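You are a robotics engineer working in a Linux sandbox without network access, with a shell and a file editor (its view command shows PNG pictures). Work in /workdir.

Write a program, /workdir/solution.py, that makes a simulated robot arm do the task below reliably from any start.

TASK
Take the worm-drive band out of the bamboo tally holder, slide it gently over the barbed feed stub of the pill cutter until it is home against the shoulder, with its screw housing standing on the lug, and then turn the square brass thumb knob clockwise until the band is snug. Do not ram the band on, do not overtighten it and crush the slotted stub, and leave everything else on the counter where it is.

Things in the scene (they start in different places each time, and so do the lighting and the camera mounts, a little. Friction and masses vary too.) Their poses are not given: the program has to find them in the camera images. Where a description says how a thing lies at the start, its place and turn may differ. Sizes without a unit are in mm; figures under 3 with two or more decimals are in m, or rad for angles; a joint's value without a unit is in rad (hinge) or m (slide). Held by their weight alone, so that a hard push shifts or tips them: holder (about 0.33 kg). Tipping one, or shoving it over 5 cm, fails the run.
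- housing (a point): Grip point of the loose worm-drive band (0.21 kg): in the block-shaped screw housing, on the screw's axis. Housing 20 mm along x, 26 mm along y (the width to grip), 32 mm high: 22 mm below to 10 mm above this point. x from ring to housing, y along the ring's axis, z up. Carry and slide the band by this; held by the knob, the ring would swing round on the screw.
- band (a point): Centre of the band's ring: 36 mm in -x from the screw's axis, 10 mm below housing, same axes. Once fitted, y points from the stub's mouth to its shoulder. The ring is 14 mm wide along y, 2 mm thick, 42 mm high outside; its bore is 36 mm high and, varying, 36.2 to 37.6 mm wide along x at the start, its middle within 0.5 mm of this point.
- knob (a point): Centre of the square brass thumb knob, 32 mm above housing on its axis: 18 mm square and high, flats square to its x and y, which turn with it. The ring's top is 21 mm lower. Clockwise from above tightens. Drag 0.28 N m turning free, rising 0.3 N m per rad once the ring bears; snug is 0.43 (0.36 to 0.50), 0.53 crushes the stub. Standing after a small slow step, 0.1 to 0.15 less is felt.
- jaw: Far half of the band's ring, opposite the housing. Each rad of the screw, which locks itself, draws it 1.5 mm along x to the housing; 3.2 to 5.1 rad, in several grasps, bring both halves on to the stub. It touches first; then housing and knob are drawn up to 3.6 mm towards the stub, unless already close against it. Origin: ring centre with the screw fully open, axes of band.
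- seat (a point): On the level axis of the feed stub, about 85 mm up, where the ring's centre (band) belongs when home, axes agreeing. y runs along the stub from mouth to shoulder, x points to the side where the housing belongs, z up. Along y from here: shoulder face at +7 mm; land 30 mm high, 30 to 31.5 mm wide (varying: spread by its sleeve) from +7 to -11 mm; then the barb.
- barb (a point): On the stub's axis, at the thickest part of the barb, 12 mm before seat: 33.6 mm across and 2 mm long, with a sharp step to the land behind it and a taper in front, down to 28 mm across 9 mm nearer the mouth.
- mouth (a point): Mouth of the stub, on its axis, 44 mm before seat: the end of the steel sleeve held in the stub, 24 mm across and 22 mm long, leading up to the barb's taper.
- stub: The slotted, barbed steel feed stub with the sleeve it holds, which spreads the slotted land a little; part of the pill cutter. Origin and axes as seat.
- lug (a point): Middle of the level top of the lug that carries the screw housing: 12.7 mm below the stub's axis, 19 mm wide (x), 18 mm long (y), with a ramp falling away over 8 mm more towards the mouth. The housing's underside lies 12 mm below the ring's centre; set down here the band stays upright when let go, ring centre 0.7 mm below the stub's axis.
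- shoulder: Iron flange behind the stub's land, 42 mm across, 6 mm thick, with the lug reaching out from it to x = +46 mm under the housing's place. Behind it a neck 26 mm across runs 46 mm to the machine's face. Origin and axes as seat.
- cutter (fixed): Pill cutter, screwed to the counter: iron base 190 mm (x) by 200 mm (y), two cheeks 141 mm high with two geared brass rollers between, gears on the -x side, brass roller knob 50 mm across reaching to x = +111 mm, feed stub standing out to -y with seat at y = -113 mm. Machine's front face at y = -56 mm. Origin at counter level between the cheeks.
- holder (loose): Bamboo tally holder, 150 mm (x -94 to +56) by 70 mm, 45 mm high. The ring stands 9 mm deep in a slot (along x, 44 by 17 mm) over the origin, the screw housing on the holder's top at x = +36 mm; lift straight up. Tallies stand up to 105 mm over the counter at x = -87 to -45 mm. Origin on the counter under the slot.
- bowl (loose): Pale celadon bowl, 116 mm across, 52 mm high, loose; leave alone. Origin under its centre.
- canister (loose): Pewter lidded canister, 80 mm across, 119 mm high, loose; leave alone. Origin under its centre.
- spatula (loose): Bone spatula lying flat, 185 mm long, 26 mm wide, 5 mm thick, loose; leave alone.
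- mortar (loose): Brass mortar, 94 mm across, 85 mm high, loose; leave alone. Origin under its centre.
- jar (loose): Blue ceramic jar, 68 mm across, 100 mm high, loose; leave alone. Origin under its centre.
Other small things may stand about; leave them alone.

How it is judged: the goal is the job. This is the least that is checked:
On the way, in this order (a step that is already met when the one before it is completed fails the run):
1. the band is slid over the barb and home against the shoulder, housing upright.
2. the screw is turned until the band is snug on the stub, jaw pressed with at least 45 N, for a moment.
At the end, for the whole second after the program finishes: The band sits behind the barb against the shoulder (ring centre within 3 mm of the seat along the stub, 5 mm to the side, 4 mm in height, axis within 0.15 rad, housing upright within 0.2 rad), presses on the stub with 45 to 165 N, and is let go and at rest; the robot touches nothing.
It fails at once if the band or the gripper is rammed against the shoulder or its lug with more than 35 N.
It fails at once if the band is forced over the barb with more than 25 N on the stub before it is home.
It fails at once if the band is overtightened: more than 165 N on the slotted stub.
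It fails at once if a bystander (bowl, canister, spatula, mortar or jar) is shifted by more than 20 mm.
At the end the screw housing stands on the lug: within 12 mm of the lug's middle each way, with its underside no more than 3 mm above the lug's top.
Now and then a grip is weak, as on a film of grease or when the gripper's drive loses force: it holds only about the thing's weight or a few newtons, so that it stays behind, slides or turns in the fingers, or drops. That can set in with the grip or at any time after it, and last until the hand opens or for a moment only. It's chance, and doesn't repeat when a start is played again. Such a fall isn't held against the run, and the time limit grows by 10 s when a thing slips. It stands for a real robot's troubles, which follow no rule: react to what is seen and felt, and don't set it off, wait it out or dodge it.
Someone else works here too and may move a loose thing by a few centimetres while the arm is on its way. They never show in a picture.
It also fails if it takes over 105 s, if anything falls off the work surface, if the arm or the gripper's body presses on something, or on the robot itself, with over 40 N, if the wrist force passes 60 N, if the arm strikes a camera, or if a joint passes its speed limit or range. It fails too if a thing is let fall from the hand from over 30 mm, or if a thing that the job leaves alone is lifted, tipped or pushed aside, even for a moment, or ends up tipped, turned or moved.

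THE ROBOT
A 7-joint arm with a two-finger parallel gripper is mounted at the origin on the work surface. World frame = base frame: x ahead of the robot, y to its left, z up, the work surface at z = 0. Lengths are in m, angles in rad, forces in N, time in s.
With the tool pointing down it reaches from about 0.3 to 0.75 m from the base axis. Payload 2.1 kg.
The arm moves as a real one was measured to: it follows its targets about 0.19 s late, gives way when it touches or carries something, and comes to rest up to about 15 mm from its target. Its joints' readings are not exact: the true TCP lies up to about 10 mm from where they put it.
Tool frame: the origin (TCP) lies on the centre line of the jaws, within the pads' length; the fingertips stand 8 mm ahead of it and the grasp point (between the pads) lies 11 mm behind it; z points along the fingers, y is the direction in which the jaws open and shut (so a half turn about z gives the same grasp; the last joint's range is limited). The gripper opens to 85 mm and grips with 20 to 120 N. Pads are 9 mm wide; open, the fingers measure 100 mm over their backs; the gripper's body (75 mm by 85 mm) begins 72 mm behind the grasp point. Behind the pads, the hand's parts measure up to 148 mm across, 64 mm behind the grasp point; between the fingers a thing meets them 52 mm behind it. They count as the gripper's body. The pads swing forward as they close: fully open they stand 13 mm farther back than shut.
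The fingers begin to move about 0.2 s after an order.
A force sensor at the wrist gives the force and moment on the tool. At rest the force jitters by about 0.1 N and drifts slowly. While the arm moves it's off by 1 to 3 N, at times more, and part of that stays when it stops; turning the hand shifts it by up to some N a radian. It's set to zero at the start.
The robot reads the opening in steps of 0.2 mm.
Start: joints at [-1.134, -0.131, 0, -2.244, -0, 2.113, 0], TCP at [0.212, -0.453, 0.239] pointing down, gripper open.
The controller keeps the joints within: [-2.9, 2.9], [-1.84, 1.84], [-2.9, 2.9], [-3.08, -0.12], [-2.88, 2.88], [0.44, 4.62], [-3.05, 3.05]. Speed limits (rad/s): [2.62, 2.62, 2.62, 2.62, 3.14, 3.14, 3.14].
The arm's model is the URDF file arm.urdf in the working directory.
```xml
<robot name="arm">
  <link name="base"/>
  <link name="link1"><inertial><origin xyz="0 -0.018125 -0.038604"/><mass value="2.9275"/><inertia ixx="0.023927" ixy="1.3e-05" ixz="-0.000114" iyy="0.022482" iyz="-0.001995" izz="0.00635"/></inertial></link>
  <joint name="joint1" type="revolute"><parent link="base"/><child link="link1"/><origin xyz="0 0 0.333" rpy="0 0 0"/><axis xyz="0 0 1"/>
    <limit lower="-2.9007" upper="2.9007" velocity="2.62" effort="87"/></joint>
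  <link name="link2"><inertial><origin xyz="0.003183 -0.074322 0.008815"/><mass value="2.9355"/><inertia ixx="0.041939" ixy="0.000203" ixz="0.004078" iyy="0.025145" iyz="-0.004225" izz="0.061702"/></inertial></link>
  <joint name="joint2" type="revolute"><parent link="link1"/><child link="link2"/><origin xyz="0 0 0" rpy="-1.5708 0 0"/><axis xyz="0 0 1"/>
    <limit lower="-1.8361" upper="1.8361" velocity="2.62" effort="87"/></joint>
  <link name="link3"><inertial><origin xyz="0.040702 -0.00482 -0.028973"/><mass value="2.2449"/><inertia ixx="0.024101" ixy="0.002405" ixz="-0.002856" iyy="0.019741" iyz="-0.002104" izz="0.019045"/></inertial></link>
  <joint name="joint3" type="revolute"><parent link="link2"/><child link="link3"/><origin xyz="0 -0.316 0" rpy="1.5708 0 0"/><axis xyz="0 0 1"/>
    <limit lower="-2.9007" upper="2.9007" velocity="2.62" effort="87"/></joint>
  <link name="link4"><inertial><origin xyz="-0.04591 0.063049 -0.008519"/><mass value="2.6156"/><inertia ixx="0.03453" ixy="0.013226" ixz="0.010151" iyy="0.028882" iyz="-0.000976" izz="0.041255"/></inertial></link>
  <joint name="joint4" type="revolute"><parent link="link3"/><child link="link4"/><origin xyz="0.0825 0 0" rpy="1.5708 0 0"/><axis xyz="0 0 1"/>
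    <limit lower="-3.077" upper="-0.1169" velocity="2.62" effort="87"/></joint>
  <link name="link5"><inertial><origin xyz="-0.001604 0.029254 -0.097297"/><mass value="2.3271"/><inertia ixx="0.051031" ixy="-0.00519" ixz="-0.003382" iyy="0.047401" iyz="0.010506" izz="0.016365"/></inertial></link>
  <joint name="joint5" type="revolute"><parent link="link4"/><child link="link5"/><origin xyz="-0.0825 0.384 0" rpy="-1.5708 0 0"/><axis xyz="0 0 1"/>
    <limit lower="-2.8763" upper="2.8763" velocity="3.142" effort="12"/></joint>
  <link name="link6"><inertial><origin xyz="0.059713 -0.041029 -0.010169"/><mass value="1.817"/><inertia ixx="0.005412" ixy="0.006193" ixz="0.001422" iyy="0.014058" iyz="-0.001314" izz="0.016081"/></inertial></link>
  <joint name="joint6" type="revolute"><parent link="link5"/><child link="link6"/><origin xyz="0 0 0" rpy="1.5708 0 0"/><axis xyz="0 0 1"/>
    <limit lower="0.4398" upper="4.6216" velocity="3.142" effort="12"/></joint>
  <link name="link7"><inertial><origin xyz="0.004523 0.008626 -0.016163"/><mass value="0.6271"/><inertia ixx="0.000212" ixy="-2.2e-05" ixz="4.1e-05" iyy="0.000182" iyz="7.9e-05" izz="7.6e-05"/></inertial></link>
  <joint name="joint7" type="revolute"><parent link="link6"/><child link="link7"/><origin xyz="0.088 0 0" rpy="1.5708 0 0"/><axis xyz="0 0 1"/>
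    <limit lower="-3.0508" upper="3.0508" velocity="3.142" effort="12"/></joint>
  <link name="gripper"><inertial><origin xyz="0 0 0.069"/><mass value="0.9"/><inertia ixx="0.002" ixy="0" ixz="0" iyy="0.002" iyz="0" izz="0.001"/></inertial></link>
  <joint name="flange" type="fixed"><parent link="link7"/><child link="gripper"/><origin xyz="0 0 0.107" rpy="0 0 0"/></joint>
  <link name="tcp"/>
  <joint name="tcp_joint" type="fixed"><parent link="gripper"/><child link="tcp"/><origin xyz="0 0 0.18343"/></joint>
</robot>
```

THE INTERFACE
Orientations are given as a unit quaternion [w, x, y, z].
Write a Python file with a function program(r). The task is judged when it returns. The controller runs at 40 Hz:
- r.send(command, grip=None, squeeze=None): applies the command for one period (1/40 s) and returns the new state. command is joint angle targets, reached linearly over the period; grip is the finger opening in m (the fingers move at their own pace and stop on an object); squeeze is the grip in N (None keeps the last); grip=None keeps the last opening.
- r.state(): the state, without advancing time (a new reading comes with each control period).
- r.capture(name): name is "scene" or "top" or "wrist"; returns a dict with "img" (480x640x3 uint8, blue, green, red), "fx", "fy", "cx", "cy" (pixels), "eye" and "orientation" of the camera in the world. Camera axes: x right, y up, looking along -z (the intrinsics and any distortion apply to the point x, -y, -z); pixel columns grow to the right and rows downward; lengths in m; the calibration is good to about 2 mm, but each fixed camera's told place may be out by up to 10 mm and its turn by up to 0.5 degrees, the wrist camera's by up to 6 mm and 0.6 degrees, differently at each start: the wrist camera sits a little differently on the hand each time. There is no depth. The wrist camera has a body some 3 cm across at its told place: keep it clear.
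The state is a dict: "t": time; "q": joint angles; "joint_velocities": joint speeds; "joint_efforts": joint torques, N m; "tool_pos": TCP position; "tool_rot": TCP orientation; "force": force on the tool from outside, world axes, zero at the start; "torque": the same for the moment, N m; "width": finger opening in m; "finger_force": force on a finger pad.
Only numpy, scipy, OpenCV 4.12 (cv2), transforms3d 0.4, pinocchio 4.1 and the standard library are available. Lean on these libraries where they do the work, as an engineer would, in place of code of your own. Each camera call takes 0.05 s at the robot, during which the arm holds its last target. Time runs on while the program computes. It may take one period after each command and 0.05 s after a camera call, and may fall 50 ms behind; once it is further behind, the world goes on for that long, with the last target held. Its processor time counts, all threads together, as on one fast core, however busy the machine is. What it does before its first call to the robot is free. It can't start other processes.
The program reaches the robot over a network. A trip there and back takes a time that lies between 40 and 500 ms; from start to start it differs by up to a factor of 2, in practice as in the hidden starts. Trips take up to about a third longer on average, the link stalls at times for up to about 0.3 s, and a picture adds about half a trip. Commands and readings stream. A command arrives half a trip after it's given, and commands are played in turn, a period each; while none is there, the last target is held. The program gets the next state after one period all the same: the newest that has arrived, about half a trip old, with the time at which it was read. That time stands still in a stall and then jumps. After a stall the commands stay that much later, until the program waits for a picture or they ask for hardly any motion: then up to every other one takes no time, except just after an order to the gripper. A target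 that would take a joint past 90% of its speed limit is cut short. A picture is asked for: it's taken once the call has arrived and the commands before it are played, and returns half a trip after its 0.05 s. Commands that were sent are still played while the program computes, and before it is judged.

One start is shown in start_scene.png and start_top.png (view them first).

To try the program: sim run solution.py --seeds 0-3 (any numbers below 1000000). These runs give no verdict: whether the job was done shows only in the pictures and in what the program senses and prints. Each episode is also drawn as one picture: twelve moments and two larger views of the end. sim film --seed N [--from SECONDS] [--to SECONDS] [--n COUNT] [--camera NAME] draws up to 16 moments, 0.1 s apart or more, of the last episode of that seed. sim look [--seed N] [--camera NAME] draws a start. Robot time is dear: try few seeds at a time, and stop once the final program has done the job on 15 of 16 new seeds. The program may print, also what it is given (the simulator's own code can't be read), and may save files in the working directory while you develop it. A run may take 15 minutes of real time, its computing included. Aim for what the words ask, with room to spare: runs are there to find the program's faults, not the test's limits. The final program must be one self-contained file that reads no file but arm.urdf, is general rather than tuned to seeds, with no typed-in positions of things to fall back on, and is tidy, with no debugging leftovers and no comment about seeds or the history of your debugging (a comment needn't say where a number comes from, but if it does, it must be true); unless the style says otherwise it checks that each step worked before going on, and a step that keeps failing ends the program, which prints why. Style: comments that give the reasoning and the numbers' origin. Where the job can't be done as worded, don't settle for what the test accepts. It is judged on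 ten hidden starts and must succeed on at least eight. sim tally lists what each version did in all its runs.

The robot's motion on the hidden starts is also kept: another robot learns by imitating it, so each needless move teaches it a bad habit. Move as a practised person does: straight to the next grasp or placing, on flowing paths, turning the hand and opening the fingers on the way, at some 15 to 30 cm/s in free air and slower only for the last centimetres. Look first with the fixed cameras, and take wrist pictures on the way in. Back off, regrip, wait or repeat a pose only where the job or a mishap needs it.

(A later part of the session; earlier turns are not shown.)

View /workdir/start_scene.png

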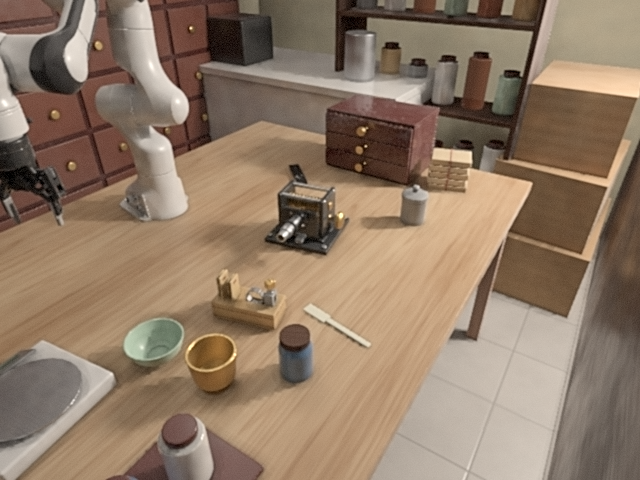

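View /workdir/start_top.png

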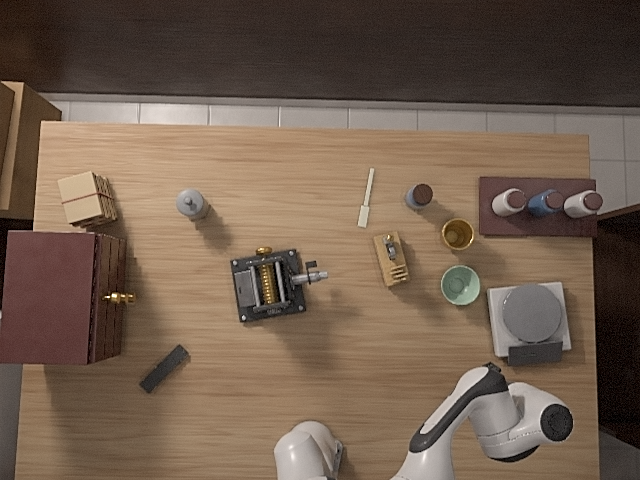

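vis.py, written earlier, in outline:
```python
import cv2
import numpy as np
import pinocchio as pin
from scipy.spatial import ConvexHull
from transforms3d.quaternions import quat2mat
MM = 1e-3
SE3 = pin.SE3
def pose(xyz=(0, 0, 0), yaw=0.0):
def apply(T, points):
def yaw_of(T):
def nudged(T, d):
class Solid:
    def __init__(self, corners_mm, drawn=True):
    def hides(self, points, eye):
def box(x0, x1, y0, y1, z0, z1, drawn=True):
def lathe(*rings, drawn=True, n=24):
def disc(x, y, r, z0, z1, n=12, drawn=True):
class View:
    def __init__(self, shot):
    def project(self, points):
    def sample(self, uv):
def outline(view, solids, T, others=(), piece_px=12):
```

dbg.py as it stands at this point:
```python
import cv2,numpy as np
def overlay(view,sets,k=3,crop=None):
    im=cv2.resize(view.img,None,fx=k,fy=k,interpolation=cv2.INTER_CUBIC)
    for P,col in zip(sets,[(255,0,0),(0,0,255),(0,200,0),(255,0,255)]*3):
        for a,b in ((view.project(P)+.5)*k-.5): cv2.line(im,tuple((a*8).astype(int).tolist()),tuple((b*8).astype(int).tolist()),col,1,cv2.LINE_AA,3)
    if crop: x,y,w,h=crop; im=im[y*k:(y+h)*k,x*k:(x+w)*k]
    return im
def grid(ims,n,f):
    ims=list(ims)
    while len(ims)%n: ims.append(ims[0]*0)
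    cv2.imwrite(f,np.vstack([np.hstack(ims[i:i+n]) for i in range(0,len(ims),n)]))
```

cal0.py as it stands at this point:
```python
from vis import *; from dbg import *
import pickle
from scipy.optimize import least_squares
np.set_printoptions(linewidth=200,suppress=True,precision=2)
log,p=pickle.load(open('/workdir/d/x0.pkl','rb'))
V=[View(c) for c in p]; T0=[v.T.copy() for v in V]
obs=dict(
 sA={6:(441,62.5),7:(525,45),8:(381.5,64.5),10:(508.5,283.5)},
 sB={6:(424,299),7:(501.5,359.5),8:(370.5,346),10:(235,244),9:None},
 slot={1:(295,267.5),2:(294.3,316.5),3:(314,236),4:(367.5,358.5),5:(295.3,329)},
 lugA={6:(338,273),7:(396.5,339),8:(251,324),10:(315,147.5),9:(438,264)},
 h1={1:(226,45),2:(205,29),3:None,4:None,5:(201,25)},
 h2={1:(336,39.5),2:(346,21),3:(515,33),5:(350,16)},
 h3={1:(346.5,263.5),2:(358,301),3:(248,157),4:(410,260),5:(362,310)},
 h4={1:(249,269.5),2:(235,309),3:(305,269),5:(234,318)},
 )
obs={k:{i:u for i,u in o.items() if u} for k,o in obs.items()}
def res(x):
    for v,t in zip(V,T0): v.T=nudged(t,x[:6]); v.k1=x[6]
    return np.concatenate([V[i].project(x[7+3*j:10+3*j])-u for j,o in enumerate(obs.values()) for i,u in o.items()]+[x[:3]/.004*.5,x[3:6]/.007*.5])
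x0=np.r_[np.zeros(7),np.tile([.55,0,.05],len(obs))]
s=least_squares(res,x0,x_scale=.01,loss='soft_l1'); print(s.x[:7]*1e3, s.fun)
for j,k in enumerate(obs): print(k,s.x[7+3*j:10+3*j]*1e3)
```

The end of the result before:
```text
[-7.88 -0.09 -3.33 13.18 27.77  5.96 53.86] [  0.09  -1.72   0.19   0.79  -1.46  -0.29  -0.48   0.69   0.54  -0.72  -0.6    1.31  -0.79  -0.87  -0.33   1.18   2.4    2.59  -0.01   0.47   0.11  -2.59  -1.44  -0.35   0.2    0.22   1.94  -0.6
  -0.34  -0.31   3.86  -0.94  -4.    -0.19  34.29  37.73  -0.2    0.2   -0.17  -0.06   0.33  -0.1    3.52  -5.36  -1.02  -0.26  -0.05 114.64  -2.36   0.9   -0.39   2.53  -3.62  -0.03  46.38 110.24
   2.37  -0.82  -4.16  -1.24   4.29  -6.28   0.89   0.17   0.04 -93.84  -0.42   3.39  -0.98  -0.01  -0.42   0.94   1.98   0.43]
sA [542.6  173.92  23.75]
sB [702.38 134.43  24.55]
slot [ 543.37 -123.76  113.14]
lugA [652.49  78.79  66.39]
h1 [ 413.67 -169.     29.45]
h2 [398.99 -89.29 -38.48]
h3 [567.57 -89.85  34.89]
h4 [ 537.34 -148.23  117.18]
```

```bash
cd /workdir; sed -i 's/3:None,4:None,5:(201,25)/3:(515,33),5:(201,25)/; s/3:(515,33),5:(350,16)/5:(350,16)/; s/3:(248,157),4:(410,260)/3:(305,269),4:(410,260)/; s/3:(305,269),5:(234,318)/3:(248,157),5:(234,318)/' cal0.py; python3 cal0.py
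```

```text
[-10.73  -3.39  -2.23   2.59  36.28   8.99  18.31] [-0.24 -2.53  0.47  2.19 -0.54 -0.51 -0.3   0.2   0.11 -1.38 -0.79  1.21 -0.33 -0.39 -0.26  1.8   1.16  1.71 -0.17  0.3   0.41 -4.71 -0.19 -0.2   0.28  0.08  1.72 -0.88 -0.09 -0.32  6.13 -0.79 -5.65
 -0.51 34.78 33.02 -0.01  0.49 -0.23 -0.18 -0.05  0.02  0.22 -0.21  0.75  0.3  -0.23 -0.26 -0.24  0.02  1.27  0.14 -0.12 -0.66 -1.85  2.32 -0.31  1.27 -0.19 -1.33 -0.45  0.41  0.18 -0.19 -0.01  0.41
 -0.23 -0.28 -1.34 -0.42 -0.28  0.19  2.59  0.64]
sA [542.31 173.99  23.9 ]
sB [702.47 134.17  25.29]
slot [ 543.78 -125.03  109.24]
lugA [653.98  78.36  61.69]
h1 [ 416.26 -165.56   50.3 ]
h2 [414.82 -97.33  60.62]
h3 [562.77 -89.43  45.61]
h4 [ 564.69 -160.06   47.96]
```

```bash
cd /workdir; sed -i 's/(367.5,358.5)/(363.5,354)/; s/9:(438,264)/9:(472,302)/' cal0.py; cat >> cal0.py <<'E'
pickle.dump(s.x,open('d/c0.pkl','wb'))
E
python3 cal0.py
```

```text
[-8.88 -3.14 -3.66  1.4  30.94 11.57 15.04] [-0.01 -2.93  0.41  1.54 -1.04 -0.48 -0.43  0.31  0.41 -1.78 -0.74  1.04 -0.69 -0.4  -0.38  1.75  1.89  0.94  0.08 -0.52  0.31 -3.56  2.54  2.74  0.42 -0.72  1.22 -1.8  -0.39  0.02  3.09 -0.41 -1.87
 -0.33  0.77  2.2   0.36  0.39 -0.39 -0.24 -0.15  0.24 -0.09 -0.25  1.16  0.38 -0.25 -0.28 -0.35 -0.    1.67  0.08 -0.12 -0.53 -2.23  2.72 -0.43  1.01 -0.27 -1.14 -0.12  0.17 -0.   -0.25 -0.13  0.8
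 -0.52 -0.28 -1.11 -0.39 -0.46  0.1   2.21  0.83]
sA [542.71 174.16  26.28]
sB [702.05 133.9   27.93]
slot [ 543.36 -124.31  111.13]
lugA [651.49  78.27  68.75]
h1 [ 416.25 -164.76   52.52]
h2 [415.35 -96.66  64.13]
h3 [562.76 -89.32  48.  ]
h4 [ 564.17 -159.76   50.94]
```

```bash
cd /workdir; cat > models.py <<'E'
from vis import *
def ring_facet(k, shift):
    a = np.radians([36 * k - 18, 36 * k + 18])
    return Solid([(r * np.cos(t) + shift, y, r * np.sin(t)) for r in (18.9, 21) for t in a for y in (-7, 7)])
HOLDER=[box(-94,56,-35,35,0,45)]
TALLIES=[box(-87,-45,-22,22,45,105,False)]
RING=[ring_facet(k,0) for k in range(10)]
BAND=RING+[box(26,46,-13,13,-12,20),box(19,26,-6,6,-5,5)]
KNOB=[box(-9,9,-9,9,-9,9),box(-6.5,6.5,-1,1,9,9.3)]
STUB=[lathe((-44,12),(-22,12)),lathe((-22,14),(-13,16.8),(-11,16.8)),lathe((-11,15),(7,15)),lathe((7,21),(13,21)),lathe((13,13),(57,13)),
  Solid([(x,y,z) for x in (27,46) for y,z in ((13,-12.7),(-11,-12.7),(-19,-16),(-19,-20),(13,-20))])]
BASE=[box(-95,95,33,233,-85,-73),disc(-82,46,6.5,-73,-68),disc(82,46,6.5,-73,-68)]
BODY=[box(-65,65,57,170,-73,56,False)]
def fit(view,solids,T,others=(),reaches=(12,8,5,3,3),sig=(.01,.01,.01,.03,.03,.1)):
    T0=T.copy(); d=np.zeros(6); sig=np.array(sig)
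    for reach in reaches:
        P=outline(view,solids,nudged(T0,d),others); uv,n,w=match(view,apply(nudged(T0,d),P),reach)
        f=lambda d:((view.project(apply(nudged(T0,d),P.mean(1)))-uv)*n).sum(1)
        for _ in range(4):
            r=f(d); J=np.array([(f(d+1e-5*e)-r)/1e-5 for e in np.eye(6)]).T
            W=w/(1+(r/(reach/4))**2)
            d=d-np.linalg.solve(J.T@(J*W[:,None])+np.diag(1/sig**2),J.T@(W*r)+d/sig**2)
    return nudged(T0,d),P
E
cat > cal1.py <<'E'
from models import *; from dbg import *
import pickle
np.set_printoptions(linewidth=200,suppress=True,precision=2)
log,p=pickle.load(open('/workdir/d/x0.pkl','rb'))
V=[View(c) for c in p]; x=pickle.load(open('d/c0.pkl','rb'))
for v in V: v.T=nudged(v.T,x[:6])
H=pose((.508,-.126,.005),.04); ims=[]
for i in (1,2,3,4,5):
    T,P=fit(V[i],HOLDER,H,[(TALLIES,H)]); print(i,T.translation*1e3,pin.rpy.matrixToRpy(T.rotation)*1e3)
    B=T*pose((0,0,.057)); K=B*pose((.036,0,.042),-.09)
    c=V[i].project(B.translation).astype(int)
    ims.append(overlay(V[i],[apply(T,P),apply(B,outline(V[i],BAND,B,[(HOLDER,T),(KNOB,K)])),apply(K,outline(V[i],KNOB,K))],3,(c[0]-105,c[1]-110,210,240)))
grid(ims,3,'m1.png'); ims=[]
S=pose((.611,.109,.09),-.247)
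for i in (6,7,8,10):
    T,P=fit(V[i],STUB+BASE,S,[(BODY,S)]); print(i,T.translation*1e3,pin.rpy.matrixToRpy(T.rotation)*1e3)
    ims.append(overlay(V[i],[apply(T,P)],2,(140,0,460,400)))
grid(ims,2,'m2.png')
E
python3 cal1.py
```

View /workdir/m1.png

View /workdir/m2.png

```text
1 [ 507.74 -127.95    4.61] [-3.92  7.34 35.41]
2 [ 507.71 -126.73    4.63] [ 1.32 -1.2  39.11]
3 [ 507.61 -124.44    2.47] [54.99 10.41 38.87]
4 [ 508.53 -127.95    5.88] [-60.26  -1.8   32.56]
5 [ 507.75 -126.7     4.67] [-3.01 -4.22 39.62]
6 [610.51 107.09  89.34] [  34.88  -21.33 -254.57]
7 [608.73 107.88  89.92] [  19.25  -17.46 -252.25]
8 [609.46 107.87  89.3 ] [  24.81  -22.08 -250.93]
10 [611.35 107.98  91.96] [   4.4    24.31 -256.96]
```

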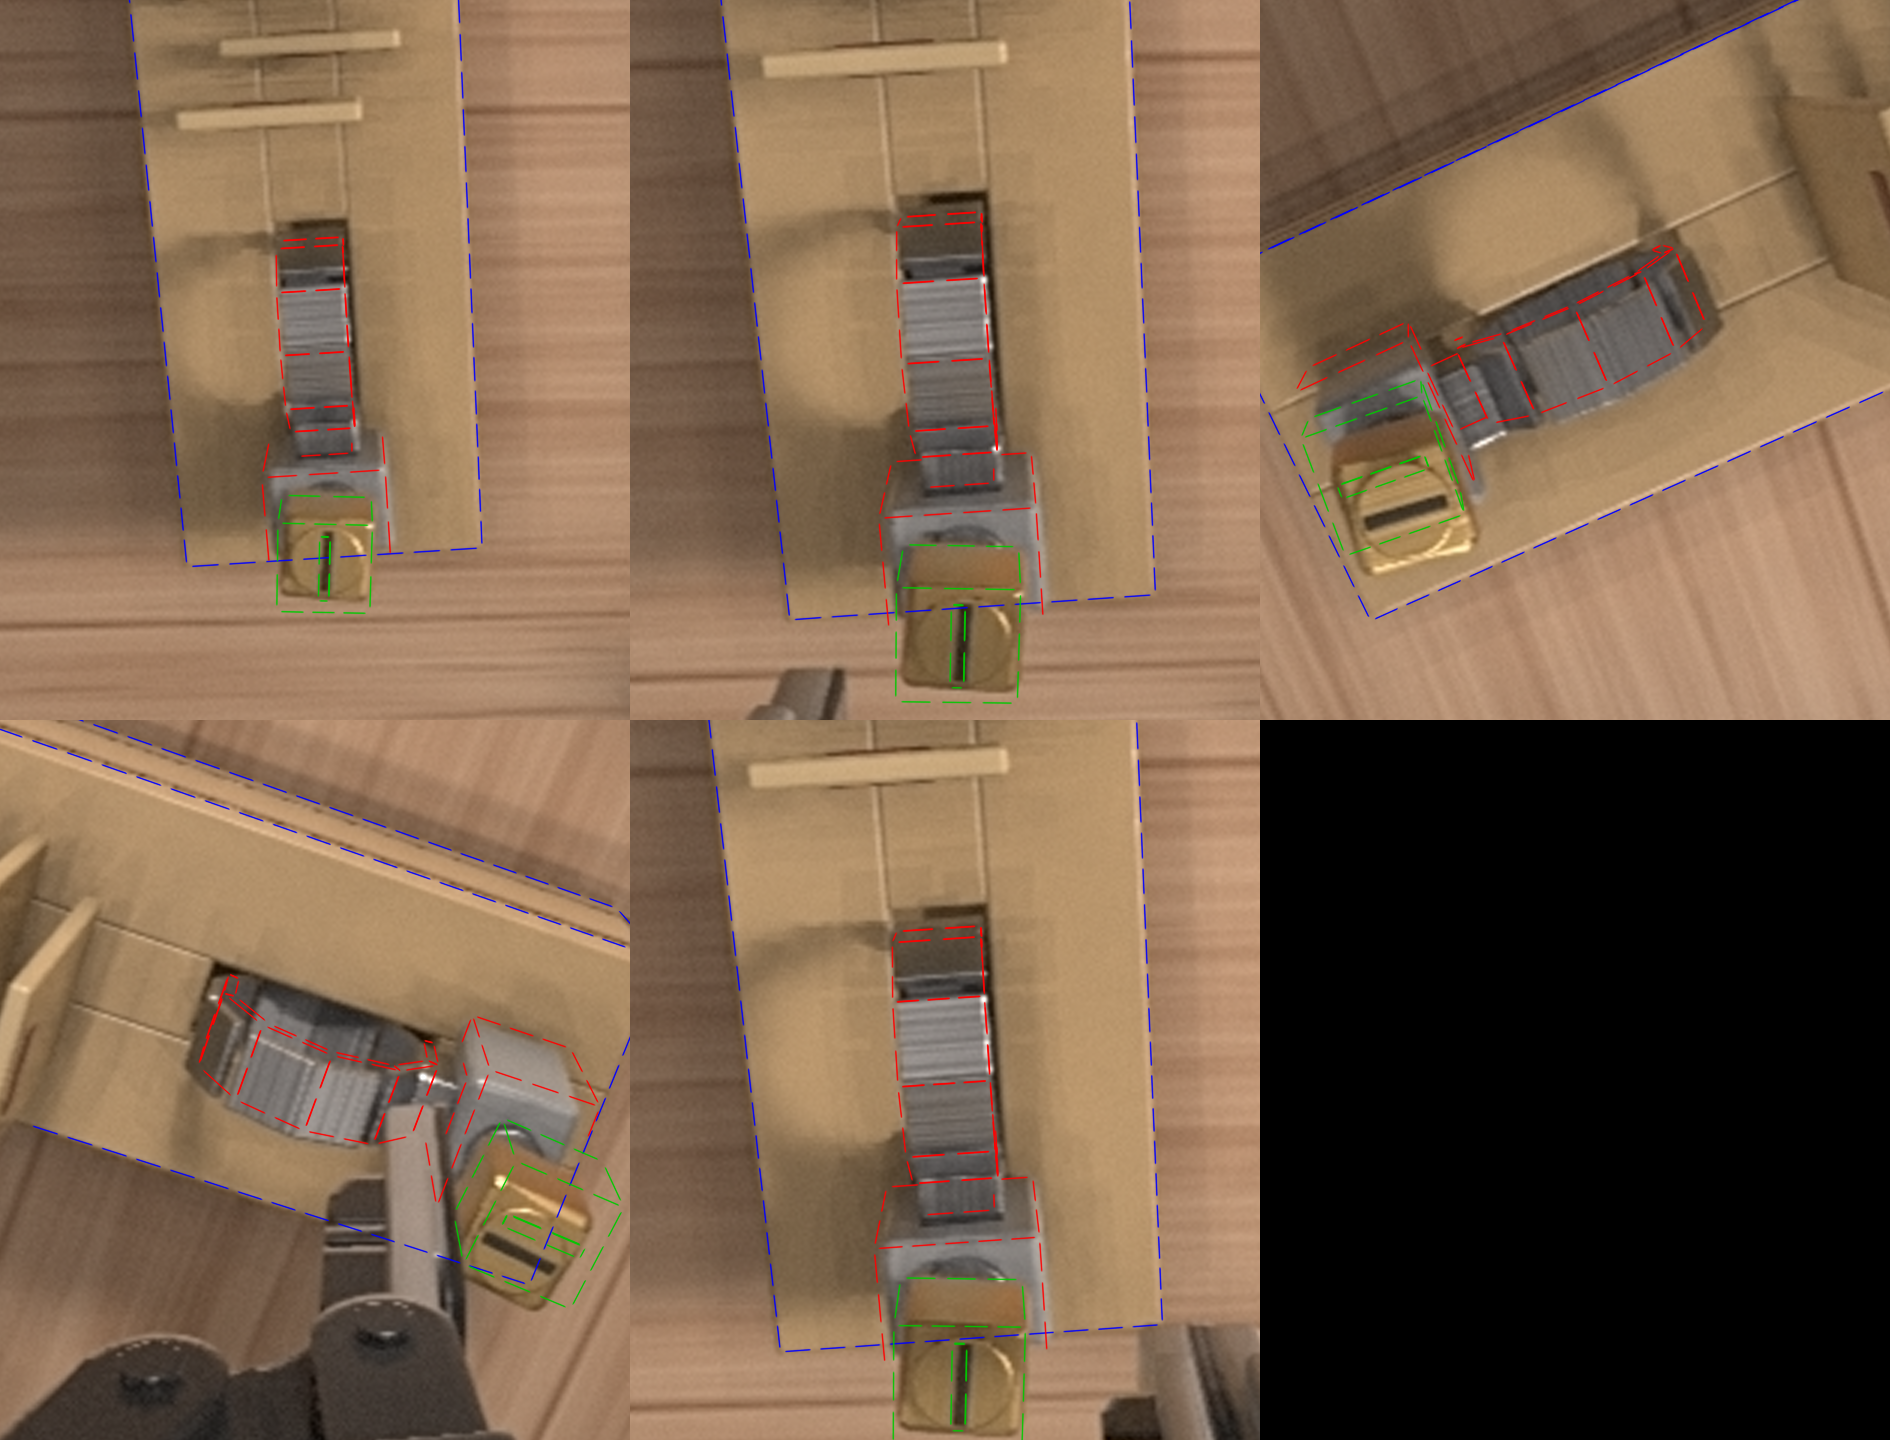

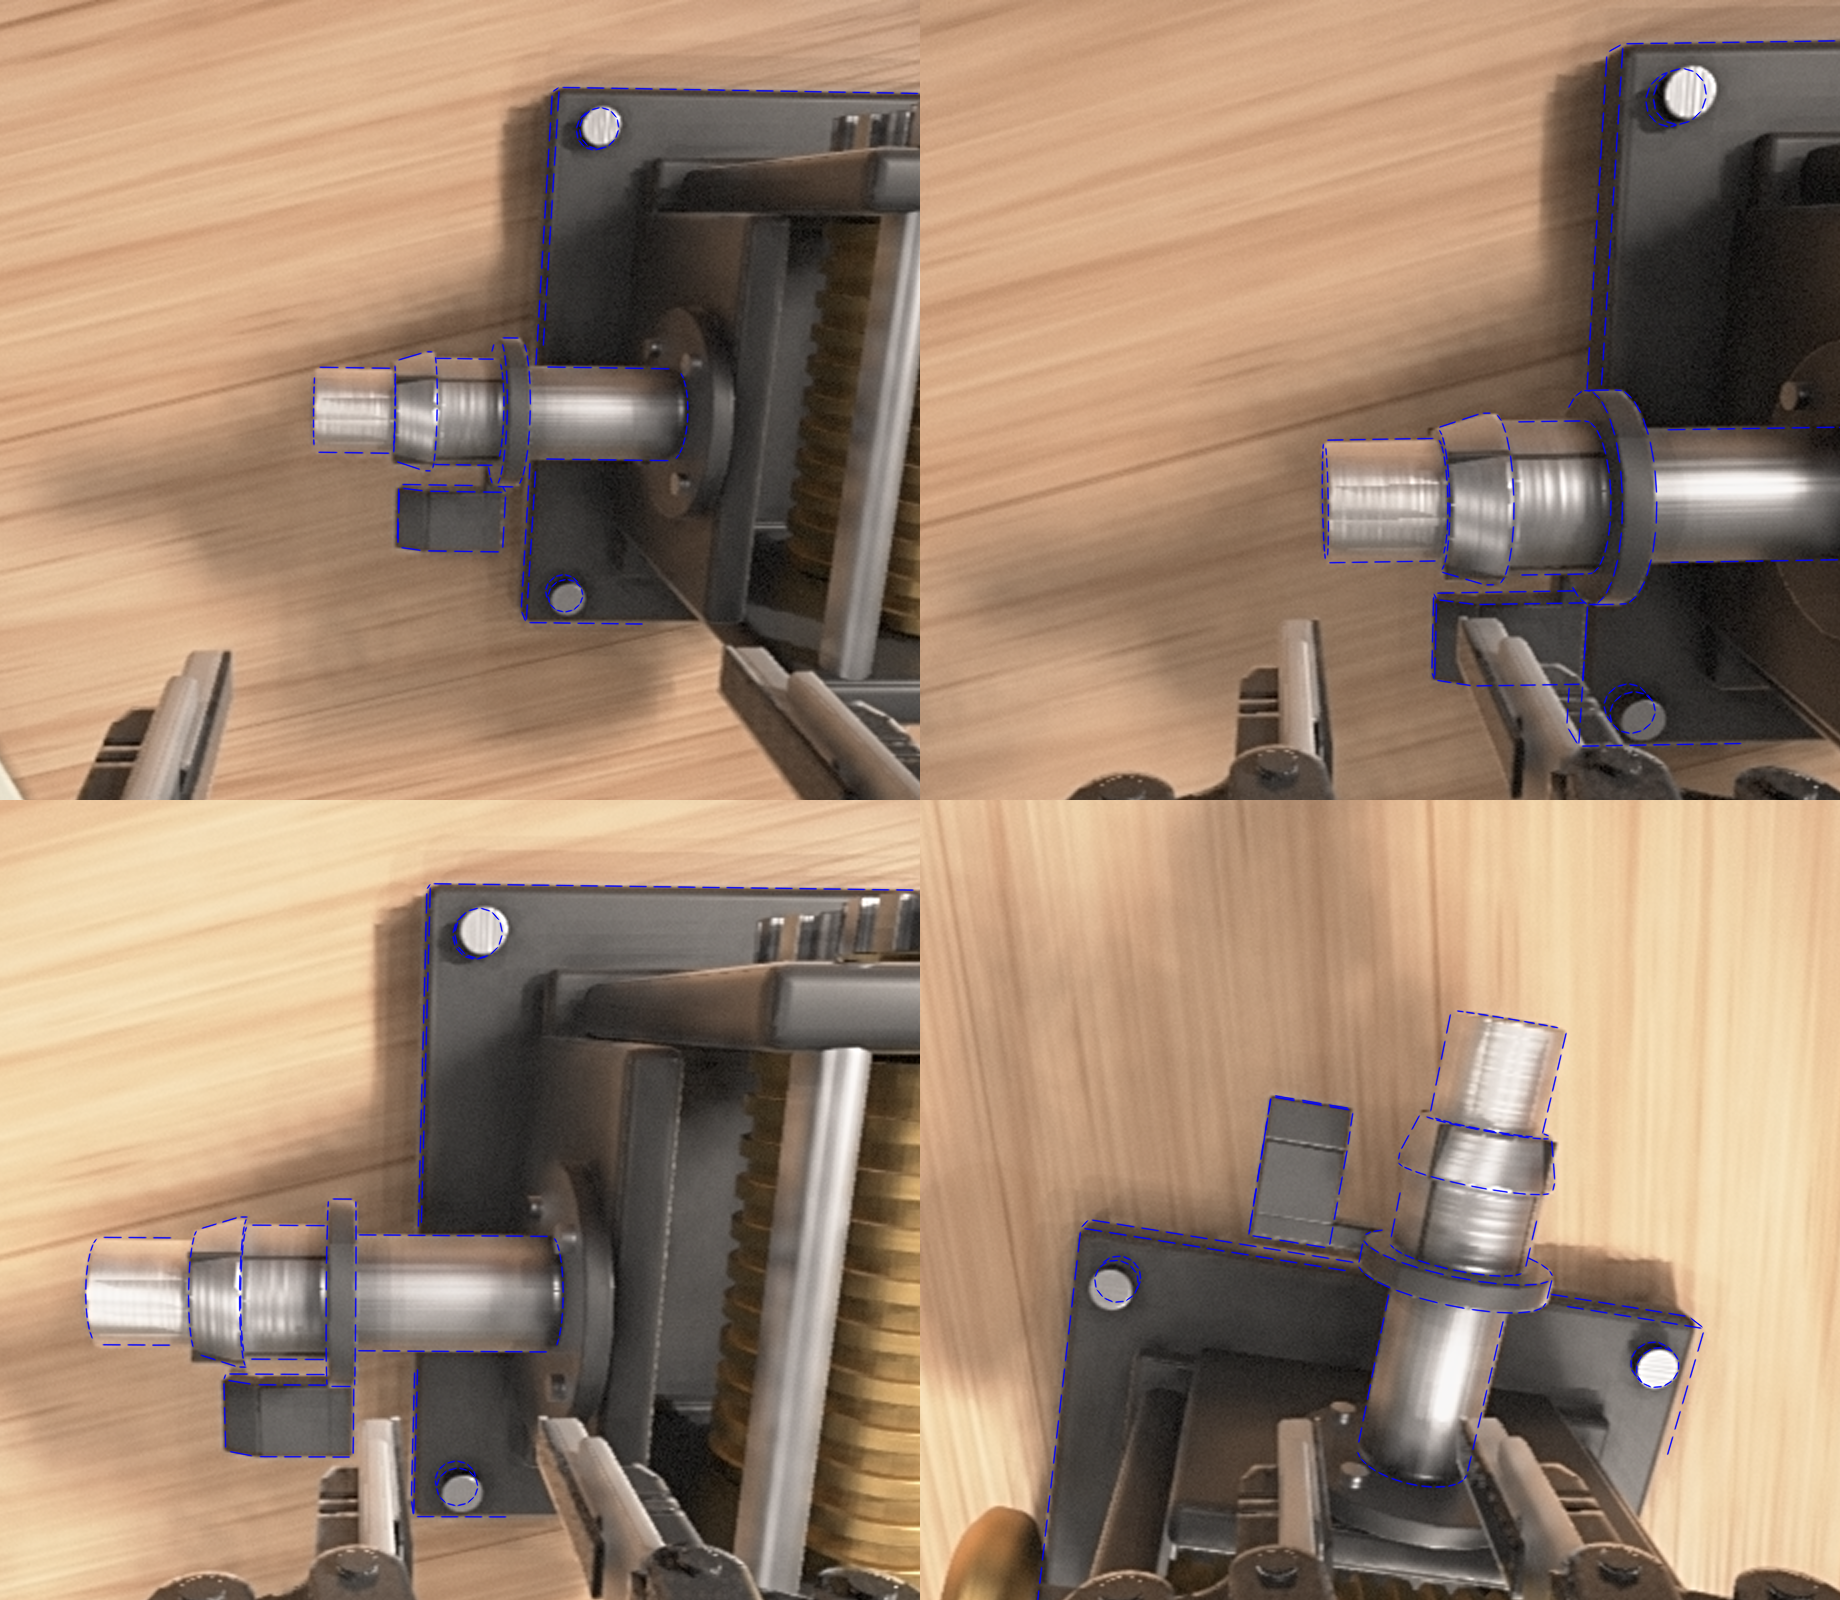

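```bash
cd /workdir; cat > cal2.py <<'E'
from models import *; from dbg import *
import pickle
from scipy.optimize import least_squares
np.set_printoptions(linewidth=200,suppress=True,precision=2)
log,p=pickle.load(open('/workdir/d/x0.pkl','rb'))
V=[View(c) for c in p]; x=pickle.load(open('d/c0.pkl','rb'))
M=pin.buildModelFromUrdf('arm.urdf'); D=M.createData(); F=M.getFrameId('tcp')
def fk(q): pin.framesForwardKinematics(M,D,q); return D.oMf[F].copy()
X=[fk(c['s']['q']).inverse()*v.T for c,v in zip(p,V)]; print([x.translation*1e3 for x in X],X[3].rotation.round(6).tolist())
BASE=[box(-94.5,94.5,33,233,-85,-73),disc(-82,46,6.5,-67.2,-67),disc(82,46,6.5,-67.2,-67)]
z=np.zeros
par=dict(cam=(x[:6]*.5,[.004]*3+[.007]*3),k1=(z(1),[.05]),f=(z(1),[.005]),dq=(z(7),[.006]*7),H=(z(6),[.1]*3+[.002,.002,.1]),S=(z(6),[.1]*3+[.002,.002,.1]),B=(z(6),[.002]*3+[.02]*3),K=(z(1),[1]),
 hs=(z(6),[1e-6,1e-6,1e-6,.01,.02,1e-6]),base=(z(6),[1e-6,.003,.004,.02,1e-6,1e-6]),scr=(z(6),[1e-6,.003,.004,.03,1e-6,1e-6]),lug=(z(6),[.001,.001,1e-6,.03,.03,1e-6]),knob=(z(6),[1e-6,1e-6,.001,.05,.05,1e-6]),slot=(z(6),[1e-6,1e-6,.001,.2,.2,1e-6]))
x=np.concatenate([v[0] for v in par.values()]); sig=np.concatenate([v[1] for v in par.values()])
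def un(x):
    o={};i=0
    for k,v in par.items(): o[k]=x[i:i+len(v[0])]; i+=len(v[0])
    return o
def setup(x):
    o=un(x)
    for v,c,Xi in zip(V,p,X): v.T=nudged(fk(c['s']['q']+o['dq'])*Xi,o['cam']); v.k1=o['k1'][0]; v.f=c['fx']*(1+o['f'][0])
    H=nudged(pose((.508,-.126,.002),.04),o['H']); S=nudged(pose((.611,.108,.087),-.252),o['S']); B=nudged(H*pose((0,0,.057)),o['B']); K=B*pose((.036,0,.042),-.09+o['K'][0])
    o['0']=z(6)
    return o,dict(H=H,S=S,B=B,K=K)
def W(P,o,T,k): return apply(T,P*(1+o[k][3:])+o[k][:3])
groups=[(i,s,T,k) for i in range(1,6) for s,T,k in ((HOLDER,'H','hs'),(BAND,'B','0'),(KNOB[:1],'K','knob'),(KNOB[1:],'K','slot'))]+[(i,s,T,k) for i in range(6,11) for s,T,k in ((STUB[:-1],'S','0'),(STUB[-1:],'S','lug'),(BASE[:1],'S','base'),(BASE[1:],'S','scr'))]
for reach in (12,12,8,8,6,5,4,3,3,3):
    o,T=setup(x); obs=[]
    oth=dict(H=[(TALLIES,T['H']),(KNOB,T['K'])],B=[(HOLDER,T['H']),(KNOB,T['K'])],K=[],S=[(BODY+STUB,T['S'])])
    for i,s,t,k in groups:
        try: P=outline(V[i],s,T[t],oth[t])
        except Exception as e: continue
        if len(P): obs.append((i,t,k,P,*match(V[i],W(P,o,T[t],k),reach)))
    def res(x):
        o,T=setup(x)
        return np.concatenate([((V[i].project(W(P.mean(1),o,T[t],k))-uv)*n).sum(1)*np.sqrt(w) for i,t,k,P,uv,n,w in obs]+[x/sig*.7])
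    s=least_squares(res,x,x_scale=sig,loss='cauchy',f_scale=reach/4,max_nfev=10); x=s.x; print(np.median(np.abs(s.fun)))
o,T=setup(x)
for k in o: print(k,o[k]*1e3)
for k in T: print(k,T[k].translation*1e3,pin.rpy.matrixToRpy(T[k].rotation)*1e3)
pickle.dump((o,X[3].homogeneous),open('d/c2.pkl','wb'))
ims=[overlay(V[j],[W(P,o,T[t],k) for i,t,k,P,*_ in obs if i==j],2,(100,0,480,400)) for j in (2,3,4,7,9,10)]
grid(ims,2,'m1.png')
E
python3 cal2.py
```

View /workdir/m1.png

```text
[array([ -75.51,   18.03, -162.55]), array([ -75.51,   18.03, -162.55]), array([ -75.51,   18.03, -162.55]), array([ -75.51,   18.02, -162.55]), array([ -75.51,   18.02, -162.55]), array([ -75.51,   18.03, -162.55]), array([ -75.51,   18.03, -162.55]), array([ -75.51,   18.02, -162.55]), array([ -75.51,   18.02, -162.55]), array([ -75.51,   18.02, -162.55]), array([ -75.51,   18.02, -162.55])] [[-0.000695, 0.963507, 0.267683], [-0.999999, -0.000956, 0.000844], [0.001069, -0.267682, 0.963507]]
0.8497218733164706
0.6603848319724741
0.5537664101083054
0.5395412143204394
0.4893068454265588
0.47072464616769144
0.4212317618727792
0.3583326028681669
0.34565471307535434
0.3431983540089837
cam [-3.42 -3.21  0.48  2.89  9.73 -2.26]
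k1 [2.57]
f [-0.81]
dq [ -0.05  -0.39   7.67   0.05  27.71  -8.11 -13.74]
H [-0.57  9.99 -0.45  1.69  0.45  9.6 ]
S [-8.07  9.3  -1.61 22.91 -0.98 14.64]
B [-1.51  0.76 -1.09  5.46 19.61 14.5 ]
K [-68.36]
hs [ 0.   -0.    0.   -8.25 -6.69 -0.  ]
base [-0.   -0.61 -0.46 -0.3   0.   -0.  ]
scr [ 0.    0.74  3.36  0.85 -0.   -0.  ]
lug [  0.44  -0.43  -0.   -10.     2.1   -0.  ]
knob [ -0.     0.     0.11 -96.57 -57.54  -0.  ]
slot [  0.     0.     2.38  28.24 -30.34   0.  ]
0 [0. 0. 0. 0. 0. 0.]
H [ 507.03 -116.04    1.55] [ 1.69  0.44 49.6 ]
S [605.5  119.02  85.39] [  22.9    -1.15 -237.37]
B [ 505.51 -115.45   57.47] [ 7.3  19.99 64.19]
K [ 542.29 -113.39   98.74] [  4.06  20.89 -94.19]
```

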